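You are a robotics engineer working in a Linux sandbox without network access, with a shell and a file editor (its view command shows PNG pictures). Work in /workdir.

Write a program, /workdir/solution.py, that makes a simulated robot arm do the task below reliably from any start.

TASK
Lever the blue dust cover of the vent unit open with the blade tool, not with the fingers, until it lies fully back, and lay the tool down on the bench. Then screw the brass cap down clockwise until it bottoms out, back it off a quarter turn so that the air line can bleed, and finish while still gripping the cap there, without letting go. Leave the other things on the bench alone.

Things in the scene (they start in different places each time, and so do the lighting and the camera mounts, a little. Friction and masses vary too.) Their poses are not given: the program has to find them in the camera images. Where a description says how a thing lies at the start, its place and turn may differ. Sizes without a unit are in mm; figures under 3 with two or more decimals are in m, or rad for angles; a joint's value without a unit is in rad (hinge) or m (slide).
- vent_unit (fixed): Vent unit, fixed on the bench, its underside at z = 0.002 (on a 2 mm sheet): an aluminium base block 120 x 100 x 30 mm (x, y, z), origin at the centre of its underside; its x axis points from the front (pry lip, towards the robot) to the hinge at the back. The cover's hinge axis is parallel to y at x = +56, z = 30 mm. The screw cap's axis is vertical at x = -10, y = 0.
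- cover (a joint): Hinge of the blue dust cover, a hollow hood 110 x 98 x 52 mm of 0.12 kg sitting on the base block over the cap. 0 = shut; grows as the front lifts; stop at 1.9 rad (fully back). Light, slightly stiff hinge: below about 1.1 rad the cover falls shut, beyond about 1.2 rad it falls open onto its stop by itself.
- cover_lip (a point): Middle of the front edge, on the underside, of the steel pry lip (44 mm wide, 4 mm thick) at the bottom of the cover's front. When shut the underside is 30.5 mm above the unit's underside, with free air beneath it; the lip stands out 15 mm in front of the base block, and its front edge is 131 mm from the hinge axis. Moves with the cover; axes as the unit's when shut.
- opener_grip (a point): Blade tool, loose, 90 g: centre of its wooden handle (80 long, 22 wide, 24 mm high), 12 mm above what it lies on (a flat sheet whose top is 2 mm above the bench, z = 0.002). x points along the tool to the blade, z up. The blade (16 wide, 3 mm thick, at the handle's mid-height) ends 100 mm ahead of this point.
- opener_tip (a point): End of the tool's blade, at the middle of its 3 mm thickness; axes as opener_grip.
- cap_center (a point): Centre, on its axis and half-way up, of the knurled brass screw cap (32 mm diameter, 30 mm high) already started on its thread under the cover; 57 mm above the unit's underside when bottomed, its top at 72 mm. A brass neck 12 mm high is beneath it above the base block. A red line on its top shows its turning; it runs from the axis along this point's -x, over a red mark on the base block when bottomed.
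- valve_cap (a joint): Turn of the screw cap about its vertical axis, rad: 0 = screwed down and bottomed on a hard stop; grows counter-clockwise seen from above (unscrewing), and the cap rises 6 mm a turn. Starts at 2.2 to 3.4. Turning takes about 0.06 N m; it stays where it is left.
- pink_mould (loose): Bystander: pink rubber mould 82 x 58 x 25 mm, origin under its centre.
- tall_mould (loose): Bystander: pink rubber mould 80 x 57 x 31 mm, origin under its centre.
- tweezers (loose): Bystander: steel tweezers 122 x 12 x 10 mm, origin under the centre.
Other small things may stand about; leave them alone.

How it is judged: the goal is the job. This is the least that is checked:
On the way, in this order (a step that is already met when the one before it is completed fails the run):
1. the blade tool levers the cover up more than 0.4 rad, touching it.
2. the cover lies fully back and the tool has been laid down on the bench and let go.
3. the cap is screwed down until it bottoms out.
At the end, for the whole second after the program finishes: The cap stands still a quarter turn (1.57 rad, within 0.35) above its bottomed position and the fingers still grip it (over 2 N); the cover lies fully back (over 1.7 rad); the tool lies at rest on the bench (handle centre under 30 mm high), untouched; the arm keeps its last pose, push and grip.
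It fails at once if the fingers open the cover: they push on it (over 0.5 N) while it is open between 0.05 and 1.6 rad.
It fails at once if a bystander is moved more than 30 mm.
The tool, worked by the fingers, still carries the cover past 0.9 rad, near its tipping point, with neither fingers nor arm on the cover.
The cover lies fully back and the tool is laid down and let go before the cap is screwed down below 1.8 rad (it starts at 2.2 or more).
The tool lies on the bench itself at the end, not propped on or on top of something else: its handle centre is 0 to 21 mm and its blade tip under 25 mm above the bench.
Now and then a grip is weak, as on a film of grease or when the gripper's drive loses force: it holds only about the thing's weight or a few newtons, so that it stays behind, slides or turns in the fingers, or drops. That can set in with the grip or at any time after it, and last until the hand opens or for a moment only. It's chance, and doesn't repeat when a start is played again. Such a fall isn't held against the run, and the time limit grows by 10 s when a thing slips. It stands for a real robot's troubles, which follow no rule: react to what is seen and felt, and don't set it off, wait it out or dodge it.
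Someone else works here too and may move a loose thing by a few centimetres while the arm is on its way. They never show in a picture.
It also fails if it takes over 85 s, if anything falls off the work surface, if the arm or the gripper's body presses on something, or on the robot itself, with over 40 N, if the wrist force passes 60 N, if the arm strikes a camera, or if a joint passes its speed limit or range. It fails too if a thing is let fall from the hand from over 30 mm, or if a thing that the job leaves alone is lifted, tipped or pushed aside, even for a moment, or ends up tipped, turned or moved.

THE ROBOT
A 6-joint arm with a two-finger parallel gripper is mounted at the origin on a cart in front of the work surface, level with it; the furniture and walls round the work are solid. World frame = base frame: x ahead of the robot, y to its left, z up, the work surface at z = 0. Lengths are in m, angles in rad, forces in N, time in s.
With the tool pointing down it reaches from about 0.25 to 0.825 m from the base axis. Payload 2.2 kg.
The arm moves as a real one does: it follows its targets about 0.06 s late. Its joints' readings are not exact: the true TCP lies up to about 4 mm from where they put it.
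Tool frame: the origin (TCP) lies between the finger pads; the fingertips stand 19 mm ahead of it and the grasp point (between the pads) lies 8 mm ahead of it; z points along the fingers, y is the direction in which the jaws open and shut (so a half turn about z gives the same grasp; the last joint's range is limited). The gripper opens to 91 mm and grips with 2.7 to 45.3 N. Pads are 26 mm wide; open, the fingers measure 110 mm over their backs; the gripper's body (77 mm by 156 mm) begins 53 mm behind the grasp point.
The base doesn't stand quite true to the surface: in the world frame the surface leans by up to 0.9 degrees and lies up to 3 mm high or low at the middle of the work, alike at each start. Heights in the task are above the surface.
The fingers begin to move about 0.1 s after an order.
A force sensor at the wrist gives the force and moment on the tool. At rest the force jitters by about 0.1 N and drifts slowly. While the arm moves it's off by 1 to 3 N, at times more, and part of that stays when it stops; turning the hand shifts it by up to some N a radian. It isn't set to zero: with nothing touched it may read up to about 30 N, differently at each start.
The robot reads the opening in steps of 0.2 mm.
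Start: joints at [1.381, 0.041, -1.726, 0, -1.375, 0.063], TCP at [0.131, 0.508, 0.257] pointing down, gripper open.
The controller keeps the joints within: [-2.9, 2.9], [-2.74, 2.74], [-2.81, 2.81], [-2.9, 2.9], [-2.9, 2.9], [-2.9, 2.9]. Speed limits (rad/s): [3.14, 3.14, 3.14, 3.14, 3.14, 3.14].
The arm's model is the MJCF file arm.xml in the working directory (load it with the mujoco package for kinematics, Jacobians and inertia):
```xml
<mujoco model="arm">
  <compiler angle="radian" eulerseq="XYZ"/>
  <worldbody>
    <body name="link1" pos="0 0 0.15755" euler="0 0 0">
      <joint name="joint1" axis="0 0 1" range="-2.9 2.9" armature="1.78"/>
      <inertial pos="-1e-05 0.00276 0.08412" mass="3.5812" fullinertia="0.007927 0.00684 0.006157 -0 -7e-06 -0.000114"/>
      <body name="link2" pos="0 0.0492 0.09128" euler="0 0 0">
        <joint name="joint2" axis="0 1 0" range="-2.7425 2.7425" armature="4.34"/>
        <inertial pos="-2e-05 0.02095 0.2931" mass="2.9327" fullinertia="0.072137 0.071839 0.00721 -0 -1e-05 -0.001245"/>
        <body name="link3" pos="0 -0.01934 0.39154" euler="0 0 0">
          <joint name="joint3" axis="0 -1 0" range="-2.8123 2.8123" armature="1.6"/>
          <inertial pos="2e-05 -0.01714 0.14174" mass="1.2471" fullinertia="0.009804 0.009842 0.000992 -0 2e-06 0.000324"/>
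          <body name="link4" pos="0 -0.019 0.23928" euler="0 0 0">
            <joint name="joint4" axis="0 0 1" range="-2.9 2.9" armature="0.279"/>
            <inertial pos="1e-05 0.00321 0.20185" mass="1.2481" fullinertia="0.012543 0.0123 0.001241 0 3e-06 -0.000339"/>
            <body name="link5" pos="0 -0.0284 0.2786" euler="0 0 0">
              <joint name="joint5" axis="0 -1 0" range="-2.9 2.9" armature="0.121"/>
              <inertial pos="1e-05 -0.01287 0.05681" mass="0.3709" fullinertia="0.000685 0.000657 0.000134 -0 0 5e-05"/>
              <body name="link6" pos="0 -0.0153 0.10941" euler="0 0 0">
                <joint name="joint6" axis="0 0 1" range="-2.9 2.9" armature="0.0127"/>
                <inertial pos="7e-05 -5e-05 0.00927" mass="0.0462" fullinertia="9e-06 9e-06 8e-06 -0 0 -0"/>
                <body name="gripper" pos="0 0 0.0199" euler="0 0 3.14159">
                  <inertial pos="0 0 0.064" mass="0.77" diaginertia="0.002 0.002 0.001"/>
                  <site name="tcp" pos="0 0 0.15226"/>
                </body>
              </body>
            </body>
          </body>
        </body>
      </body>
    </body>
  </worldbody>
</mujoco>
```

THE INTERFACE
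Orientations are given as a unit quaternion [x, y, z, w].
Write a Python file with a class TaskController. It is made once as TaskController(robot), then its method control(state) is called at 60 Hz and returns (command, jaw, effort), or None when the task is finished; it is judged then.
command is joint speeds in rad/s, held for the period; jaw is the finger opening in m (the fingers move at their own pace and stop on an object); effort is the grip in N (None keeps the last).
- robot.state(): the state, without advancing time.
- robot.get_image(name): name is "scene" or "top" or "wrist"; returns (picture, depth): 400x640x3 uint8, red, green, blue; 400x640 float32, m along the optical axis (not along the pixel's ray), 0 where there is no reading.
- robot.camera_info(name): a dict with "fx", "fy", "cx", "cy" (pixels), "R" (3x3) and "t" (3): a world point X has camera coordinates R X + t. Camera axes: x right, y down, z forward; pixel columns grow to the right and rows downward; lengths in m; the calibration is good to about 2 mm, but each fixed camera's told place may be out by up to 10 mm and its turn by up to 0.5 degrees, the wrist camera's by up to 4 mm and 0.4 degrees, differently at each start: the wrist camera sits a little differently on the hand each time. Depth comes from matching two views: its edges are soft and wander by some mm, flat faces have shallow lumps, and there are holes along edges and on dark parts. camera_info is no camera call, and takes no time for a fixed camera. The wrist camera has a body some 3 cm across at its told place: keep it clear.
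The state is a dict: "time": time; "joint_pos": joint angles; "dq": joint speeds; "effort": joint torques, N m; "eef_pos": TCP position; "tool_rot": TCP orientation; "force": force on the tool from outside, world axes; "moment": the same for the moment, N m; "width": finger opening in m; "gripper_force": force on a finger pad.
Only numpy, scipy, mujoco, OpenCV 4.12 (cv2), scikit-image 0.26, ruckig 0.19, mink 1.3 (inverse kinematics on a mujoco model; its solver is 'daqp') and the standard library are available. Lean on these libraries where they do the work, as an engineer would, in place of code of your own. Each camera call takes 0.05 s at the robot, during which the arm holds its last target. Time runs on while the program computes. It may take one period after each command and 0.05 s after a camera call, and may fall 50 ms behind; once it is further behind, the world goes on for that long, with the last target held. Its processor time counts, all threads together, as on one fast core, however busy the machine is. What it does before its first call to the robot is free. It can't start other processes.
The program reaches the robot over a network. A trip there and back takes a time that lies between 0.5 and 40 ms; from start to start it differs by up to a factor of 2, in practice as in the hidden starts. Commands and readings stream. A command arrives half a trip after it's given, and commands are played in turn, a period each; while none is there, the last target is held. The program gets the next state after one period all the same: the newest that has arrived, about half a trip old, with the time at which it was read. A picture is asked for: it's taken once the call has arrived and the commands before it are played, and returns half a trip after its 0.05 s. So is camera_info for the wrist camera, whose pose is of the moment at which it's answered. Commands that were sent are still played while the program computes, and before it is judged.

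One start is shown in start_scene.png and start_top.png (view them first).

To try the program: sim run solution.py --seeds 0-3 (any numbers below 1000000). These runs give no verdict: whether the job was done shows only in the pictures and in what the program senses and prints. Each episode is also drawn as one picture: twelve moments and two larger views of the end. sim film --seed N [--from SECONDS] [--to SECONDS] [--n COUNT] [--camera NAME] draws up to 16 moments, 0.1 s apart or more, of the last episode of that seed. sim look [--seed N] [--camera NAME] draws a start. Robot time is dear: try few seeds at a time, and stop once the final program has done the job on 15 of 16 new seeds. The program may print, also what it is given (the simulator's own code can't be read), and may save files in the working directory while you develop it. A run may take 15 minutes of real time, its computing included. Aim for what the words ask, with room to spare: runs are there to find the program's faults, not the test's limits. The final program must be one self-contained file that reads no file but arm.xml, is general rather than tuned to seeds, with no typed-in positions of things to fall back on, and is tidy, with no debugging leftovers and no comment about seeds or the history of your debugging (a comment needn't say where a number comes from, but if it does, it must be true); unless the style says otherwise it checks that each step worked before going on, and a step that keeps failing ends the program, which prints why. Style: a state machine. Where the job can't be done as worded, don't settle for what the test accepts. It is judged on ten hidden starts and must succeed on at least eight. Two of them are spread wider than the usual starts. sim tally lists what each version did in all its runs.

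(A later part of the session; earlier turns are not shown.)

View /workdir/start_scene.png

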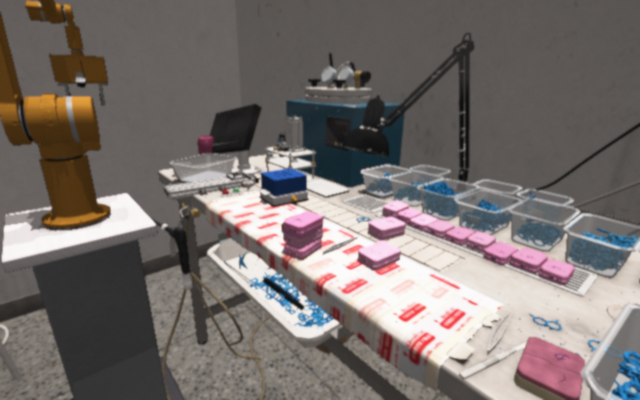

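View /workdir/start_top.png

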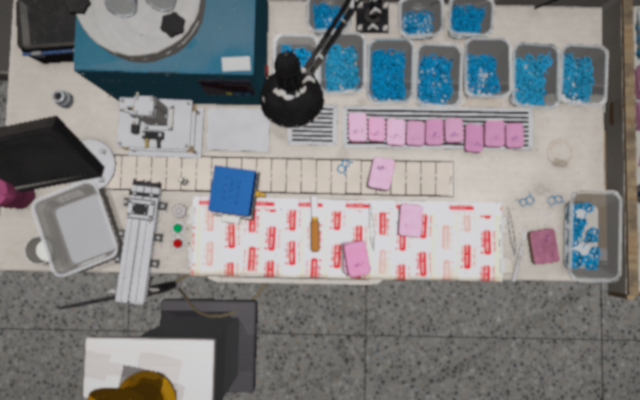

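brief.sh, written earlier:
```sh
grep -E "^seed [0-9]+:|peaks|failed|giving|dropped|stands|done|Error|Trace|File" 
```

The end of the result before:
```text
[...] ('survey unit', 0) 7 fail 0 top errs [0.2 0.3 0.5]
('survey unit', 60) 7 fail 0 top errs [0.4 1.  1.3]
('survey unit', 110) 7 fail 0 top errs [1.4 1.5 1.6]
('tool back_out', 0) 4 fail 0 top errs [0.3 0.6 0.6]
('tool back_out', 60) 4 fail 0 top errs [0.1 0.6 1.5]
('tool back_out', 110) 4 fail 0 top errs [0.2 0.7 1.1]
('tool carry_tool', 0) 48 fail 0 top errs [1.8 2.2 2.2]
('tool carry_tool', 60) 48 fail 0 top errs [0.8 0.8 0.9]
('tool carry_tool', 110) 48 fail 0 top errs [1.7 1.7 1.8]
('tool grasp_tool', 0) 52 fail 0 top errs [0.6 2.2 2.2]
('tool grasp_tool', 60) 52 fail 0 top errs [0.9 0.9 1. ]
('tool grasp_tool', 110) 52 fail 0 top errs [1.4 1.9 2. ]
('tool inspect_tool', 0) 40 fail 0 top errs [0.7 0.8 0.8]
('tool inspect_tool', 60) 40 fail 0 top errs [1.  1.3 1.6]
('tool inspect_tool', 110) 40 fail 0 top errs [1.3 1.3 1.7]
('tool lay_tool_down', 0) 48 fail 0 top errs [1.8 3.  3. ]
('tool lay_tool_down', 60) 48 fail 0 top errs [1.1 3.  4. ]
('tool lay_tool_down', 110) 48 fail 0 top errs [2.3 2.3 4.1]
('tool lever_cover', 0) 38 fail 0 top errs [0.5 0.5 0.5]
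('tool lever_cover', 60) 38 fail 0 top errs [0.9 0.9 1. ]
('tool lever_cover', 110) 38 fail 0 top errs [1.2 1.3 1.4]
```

```bash
cd /workdir; sim run solution.py --seeds 106,200-206 | tee data/b2.txt | bash dev/brief.sh; grep picture data/b2.txt | head -1
```

```text
seed 106: ran (38.4 s, 0.28 s of it while the program computed)
  peaks (forces smoothed over 0.04 s; joint_speed as a share of its limit): {'wrist_N': 21.98, 'joint_speed': 0.54}
     37.1 s  the cap stands 1.54 rad above its stop
     37.1 s  done
seed 200: ran (38.07 s, 0.23 s of it while the program computed)
  peaks (forces smoothed over 0.04 s; joint_speed as a share of its limit): {'wrist_N': 24.31, 'joint_speed': 0.53}
     36.8 s  the cap stands 1.54 rad above its stop
     36.8 s  done
seed 201: ran (40.93 s, 0.12 s of it while the program computed)
  peaks (forces smoothed over 0.04 s; joint_speed as a share of its limit): {'wrist_N': 20.26, 'joint_speed': 0.54}
     39.6 s  the cap stands 1.54 rad above its stop
     39.6 s  done
seed 202: ran (39.83 s, 0.33 s of it while the program computed)
  peaks (forces smoothed over 0.04 s; joint_speed as a share of its limit): {'wrist_N': 18.28, 'joint_speed': 0.53}
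     38.5 s  the cap stands 1.56 rad above its stop
     38.5 s  done
seed 203: ran (38.55 s, 0.29 s of it while the program computed)
  peaks (forces smoothed over 0.04 s; joint_speed as a share of its limit): {'wrist_N': 20.32, 'joint_speed': 0.51}; upsets: ['opener was moved 23 mm at 3.1 s']
     37.2 s  the cap stands 1.57 rad above its stop
     37.2 s  done
seed 204: ran (64.68 s, 0.17 s of it while the program computed)
  peaks (forces smoothed over 0.04 s; joint_speed as a share of its limit): {'wrist_N': 20.34, 'joint_speed': 0.51}
     11.1 s  lever_cover failed: the grip has given way
     23.7 s  carry_tool failed: the grip has given way
     63.4 s  the cap stands 1.53 rad above its stop
     63.4 s  done
seed 205: ran (39.17 s, 0.28 s of it while the program computed)
  peaks (forces smoothed over 0.04 s; joint_speed as a share of its limit): {'wrist_N': 17.08, 'joint_speed': 0.54}; upsets: ['opener was moved 21 mm at 3.2 s']
     37.9 s  the cap stands 1.55 rad above its stop
     37.9 s  done
seed 206: ran (39.29 s, 0.16 s of it while the program computed)
  peaks (forces smoothed over 0.04 s; joint_speed as a share of its limit): {'wrist_N': 20.66, 'joint_speed': 0.53}; upsets: ['opener was moved 22 mm at 3.3 s']
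     38.0 s  the cap stands 1.54 rad above its stop
     38.0 s  done
seed 106 drawn, picture: /workdir/pics/film_46_106.png
```

```bash
cd /workdir; awk '/^seed 204: /,/^seed 205: /' data/b2.txt; sim film --seed 204 --from 9 --to 31 --n 16 --camera wrist; sim film --seed 202 --from 0 --to 39 --n 2 --camera top; ls -t pics | head -3
```

```text
seed 204: ran (64.68 s, 0.17 s of it while the program computed)
  peaks (forces smoothed over 0.04 s; joint_speed as a share of its limit): {'wrist_N': 20.34, 'joint_speed': 0.51}
  printed:
      0.0 s  survey
      0.1 s  measure_unit
      2.6 s  inspect_tool
      4.0 s  grasp_tool
      7.5 s  carry_tool
     10.7 s  lever_cover
     11.1 s  lever_cover failed: the grip has given way
     11.1 s  back_out
     11.3 s  lay_tool_down
     15.6 s  release_tool
     16.7 s  inspect_tool
     18.3 s  grasp_tool
     21.7 s  carry_tool
     23.7 s  carry_tool failed: the grip has given way
     23.7 s  lay_tool_down
     27.0 s  release_tool
     28.0 s  inspect_tool
     29.6 s  grasp_tool
     33.0 s  carry_tool
     36.3 s  lever_cover
     42.7 s  lay_tool_down
     45.9 s  release_tool
     47.0 s  inspect_tool
     48.6 s  check_cover
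     49.9 s  measure_cap
     53.2 s  grip_cap
     55.5 s  screw_down
     60.6 s  back_off
     63.4 s  the cap stands 1.53 rad above its stop
     63.4 s  done
seed 205: ran (39.17 s, 0.28 s of it while the program computed)
picture: /workdir/pics/part_2_204.png
picture: /workdir/pics/part_3_202.png
part_3_202.png
part_2_204.png
film_46_206.png
```

View /workdir/pics/part_2_204.png

View /workdir/pics/part_3_202.png

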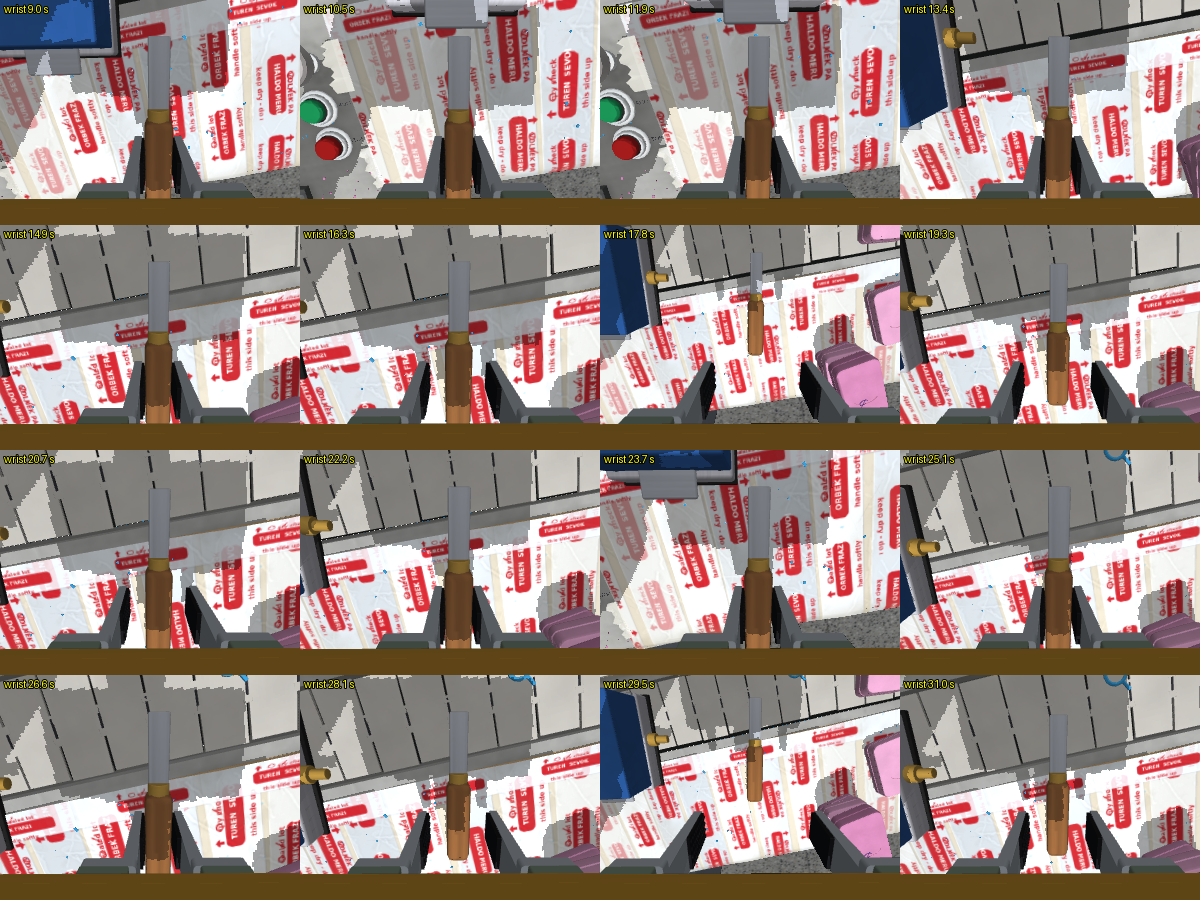

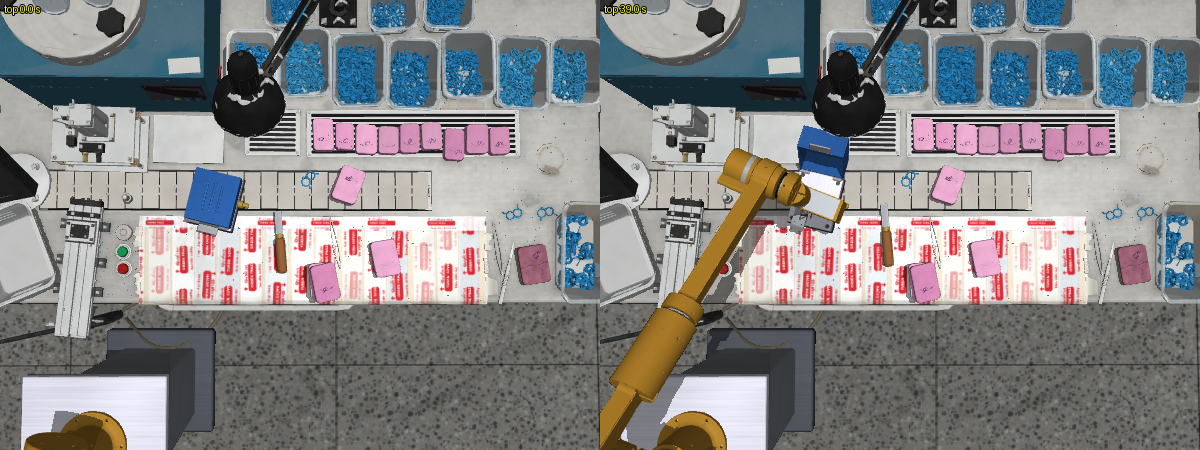

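```bash
cd /workdir; sim run solution.py --seeds 207-215 | tee data/b3.txt | bash dev/brief.sh
cat > dev/ends.py <<'E'
import subprocess,re,cv2,numpy as np,sys
T=dict((int(a),float(b)) for a,b in re.findall(r'seed (\d+): ran \(([\d.]+) s',open('data/b2.txt').read()+open('data/b3.txt').read()))
o=[]
for s in range(200,216):
    p=subprocess.run(f'sim film --seed {s} --from 0 --to {T[s]-.1} --n 2 --camera top',shell=True,capture_output=True,text=True).stdout.split()[-1]
    im=cv2.imread(p); a,b=im[:,:600],im[:,600:]
    t=cv2.resize(np.hstack([b[110:320,150:450],np.clip(cv2.absdiff(a,b).astype(int)*3,0,255).astype(np.uint8)[110:320,150:450]]),None,fx=1.25,fy=1.25); cv2.putText(t,str(s),(4,18),0,.6,(0,255,255),2); o.append(t)
for k in (0,1): cv2.imwrite(f'pics/{"ab"[k]}.png',np.vstack([np.hstack(o[i:i+2]) for i in range(8*k,8*k+8,2)]))
E
python dev/ends.py
```

View /workdir/pics/a.png

View /workdir/pics/b.png

```text
seed 207: ran (40.89 s, 0.37 s of it while the program computed)
  peaks (forces smoothed over 0.04 s; joint_speed as a share of its limit): {'wrist_N': 19.0, 'joint_speed': 0.56}; upsets: ['opener was moved 16 mm at 1.9 s']
     39.6 s  the cap stands 1.56 rad above its stop
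     39.6 s  done
seed 208: ran (38.63 s, 0.12 s of it while the program computed)
  peaks (forces smoothed over 0.04 s; joint_speed as a share of its limit): {'wrist_N': 18.34, 'joint_speed': 0.53}
     37.3 s  the cap stands 1.55 rad above its stop
     37.3 s  done
seed 209: ran (38.29 s, 0.17 s of it while the program computed)
  peaks (forces smoothed over 0.04 s; joint_speed as a share of its limit): {'wrist_N': 21.14, 'joint_speed': 0.53}
     37.0 s  the cap stands 1.55 rad above its stop
     37.0 s  done
seed 210: ran (39.4 s, 0.33 s of it while the program computed)
  peaks (forces smoothed over 0.04 s; joint_speed as a share of its limit): {'wrist_N': 19.6, 'joint_speed': 0.53}; upsets: ['opener was moved 23 mm at 3.2 s']
     38.1 s  the cap stands 1.52 rad above its stop
     38.1 s  done
seed 211: ran (39.09 s, 0.37 s of it while the program computed)
  peaks (forces smoothed over 0.04 s; joint_speed as a share of its limit): {'wrist_N': 19.45, 'joint_speed': 0.55}; upsets: ['opener was moved 22 mm at 3.1 s']
     37.8 s  the cap stands 1.58 rad above its stop
     37.8 s  done
seed 212: ran (38.36 s, 0.14 s of it while the program computed)
  peaks (forces smoothed over 0.04 s; joint_speed as a share of its limit): {'wrist_N': 18.55, 'joint_speed': 0.53}
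     37.1 s  the cap stands 1.55 rad above its stop
     37.1 s  done
seed 213: ran (48.28 s, 0.32 s of it while the program computed)
  peaks (forces smoothed over 0.04 s; joint_speed as a share of its limit): {'wrist_N': 20.23, 'joint_speed': 0.53}
      7.8 s  carry_tool failed: the grip has given way
     47.0 s  the cap stands 1.54 rad above its stop
     47.0 s  done
seed 214: ran (38.66 s, 0.32 s of it while the program computed)
  peaks (forces smoothed over 0.04 s; joint_speed as a share of its limit): {'wrist_N': 21.0, 'joint_speed': 0.56}; upsets: ['opener was moved 24 mm at 1.9 s']
     37.4 s  the cap stands 1.54 rad above its stop
     37.4 s  done
seed 215: ran (39.09 s, 0.27 s of it while the program computed)
  peaks (forces smoothed over 0.04 s; joint_speed as a share of its limit): {'wrist_N': 20.79, 'joint_speed': 0.54}; upsets: ['opener was moved 25 mm at 3.0 s']
     37.8 s  the cap stands 1.55 rad above its stop
     37.8 s  done
```

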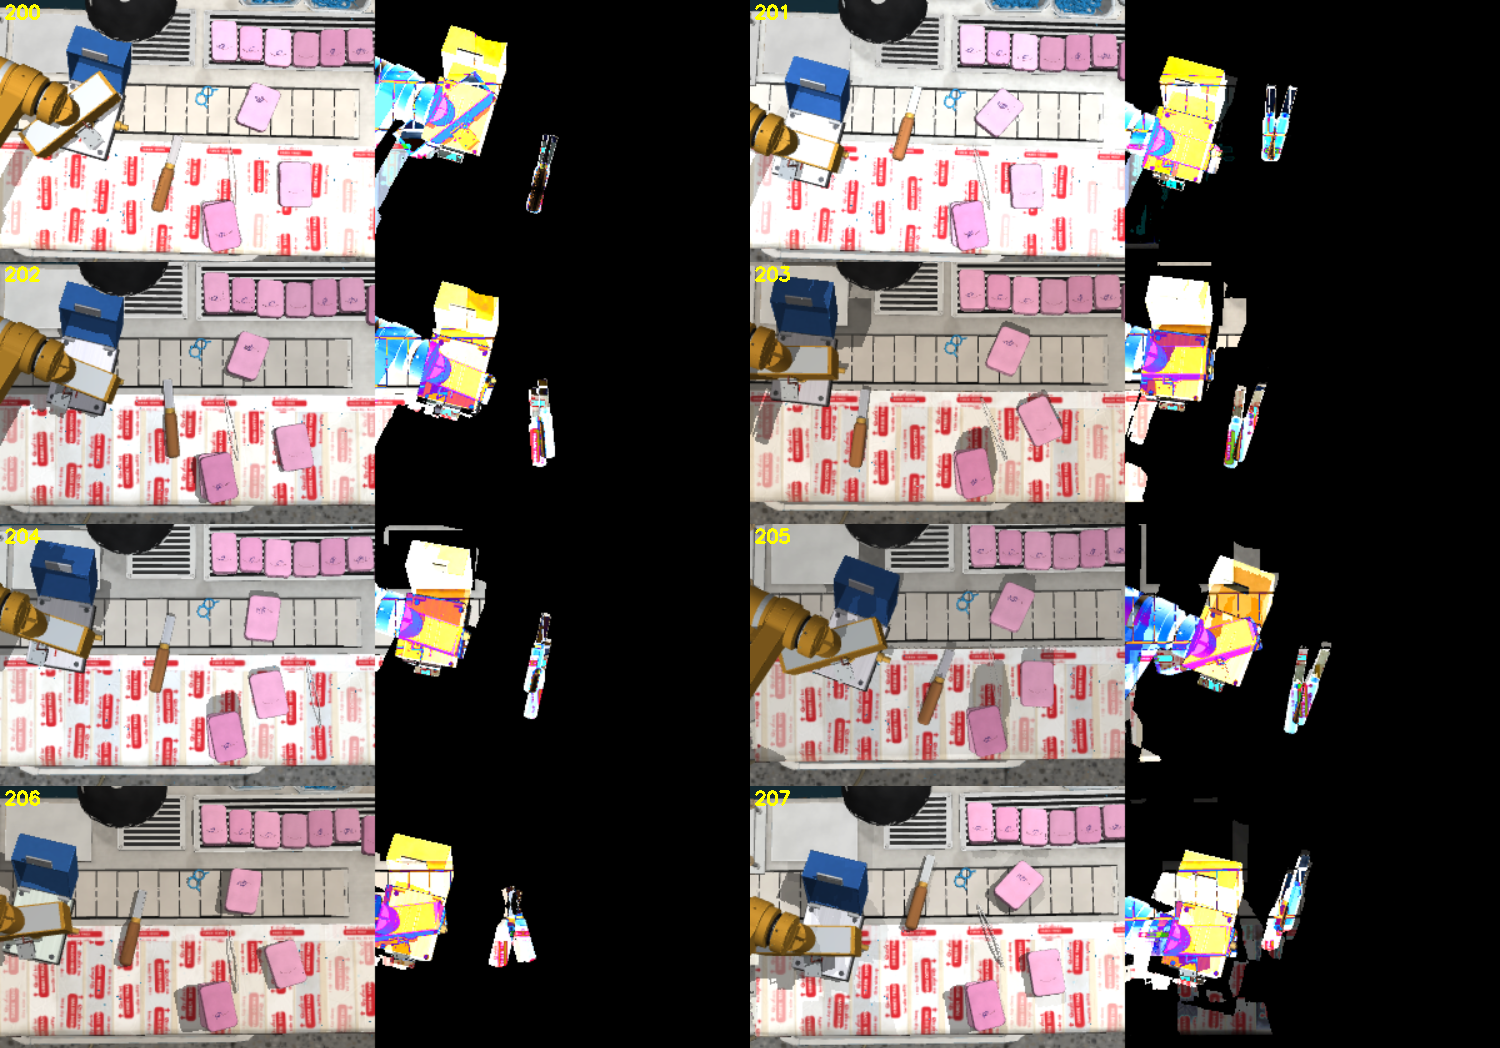

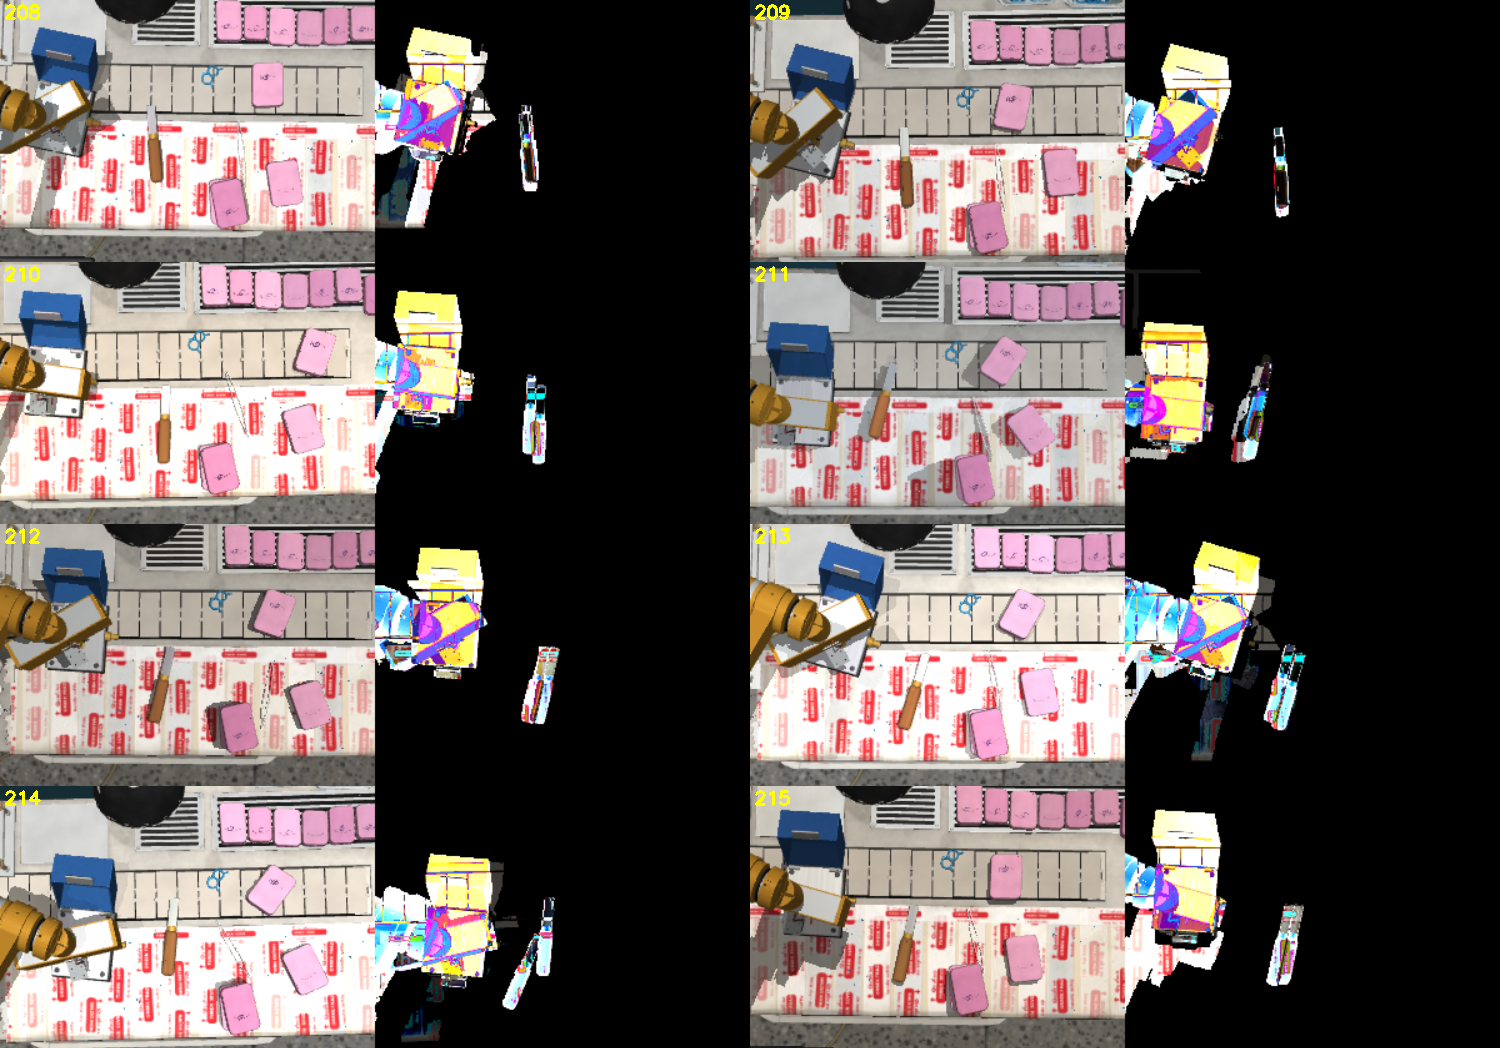

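```bash
cd /workdir; sim tally; grep -n -i "seed\|debug\|pickle\|open(\|TODO" solution.py; python - <<'E'
import ast,re
s=open('solution.py').read()
for n in ast.walk(ast.parse(s)):
    names=[n.name] if isinstance(n,ast.FunctionDef) else [t.id for t in n.targets if isinstance(t,ast.Name)] if isinstance(n,ast.Assign) else []
    for k in names:
        if len(re.findall(r'\b'+k+r'\b',s))<2: print('unused',k)
E
awk '/^seed 213: /,/^seed 214: /' data/b3.txt | sed -n 7,14p; rm -rf data __pycache__ dev/__pycache__; ls
```

```text
version 1, dev/probe0.py: 6 runs, on seeds 0-5; peak wrist force 0 N, highest fall 0 mm, largest shift of a thing to be left alone 0 mm
version 2, dev/probe1.py: 2 runs, on seeds 1-2; peak wrist force 1 N, highest fall 0 mm, largest shift of a thing to be left alone 0 mm
version 3, dev/dbg.py: 5 runs, on seeds 2,10-13; peak wrist force 23 N, highest fall 0 mm, largest shift of a thing to be left alone 0 mm
version 4, dev/dbg.py: 4 runs, on seeds 11-14; peak wrist force 21 N, highest fall 0 mm, largest shift of a thing to be left alone 0 mm
version 5, dev/dbgi.py: 4 runs, on seeds 11-14; peak wrist force 56 N, highest fall 52 mm, largest shift of a thing to be left alone 0 mm
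version 6, dev/dbgi.py: 5 runs, on seeds 10-14; peak wrist force 22 N, highest fall 49 mm, largest shift of a thing to be left alone 0 mm
version 7, dev/dbgi.py: 2 runs, on seeds 10,14; peak wrist force 21 N, highest fall 36 mm, largest shift of a thing to be left alone 0 mm
version 8, dev/dbgi.py: 1 runs, on seeds 10; peak wrist force 22 N, highest fall 42 mm, largest shift of a thing to be left alone 0 mm
version 9, solution.py: 8 runs, on seeds 100-107; peak wrist force 29 N, highest fall 0 mm, largest shift of a thing to be left alone 0 mm
version 10, dev/dbg.py: 1 runs, on seeds 106; peak wrist force 22 N, highest fall 0 mm, largest shift of a thing to be left alone 0 mm
version 11, solution.py as it stands: 17 runs, on seeds 106,200-215; peak wrist force 24 N, highest fall 0 mm, largest shift of a thing to be left alone 0 mm
unused control
      4.0 s  grasp_tool
      7.6 s  carry_tool
      7.8 s  carry_tool failed: the grip has given way
      7.8 s  lay_tool_down
     11.6 s  release_tool
     12.6 s  inspect_tool
     14.3 s  grasp_tool
     17.8 s  carry_tool
arm.xml
dev
pics
solution.py
start_scene.png
start_top.png
```

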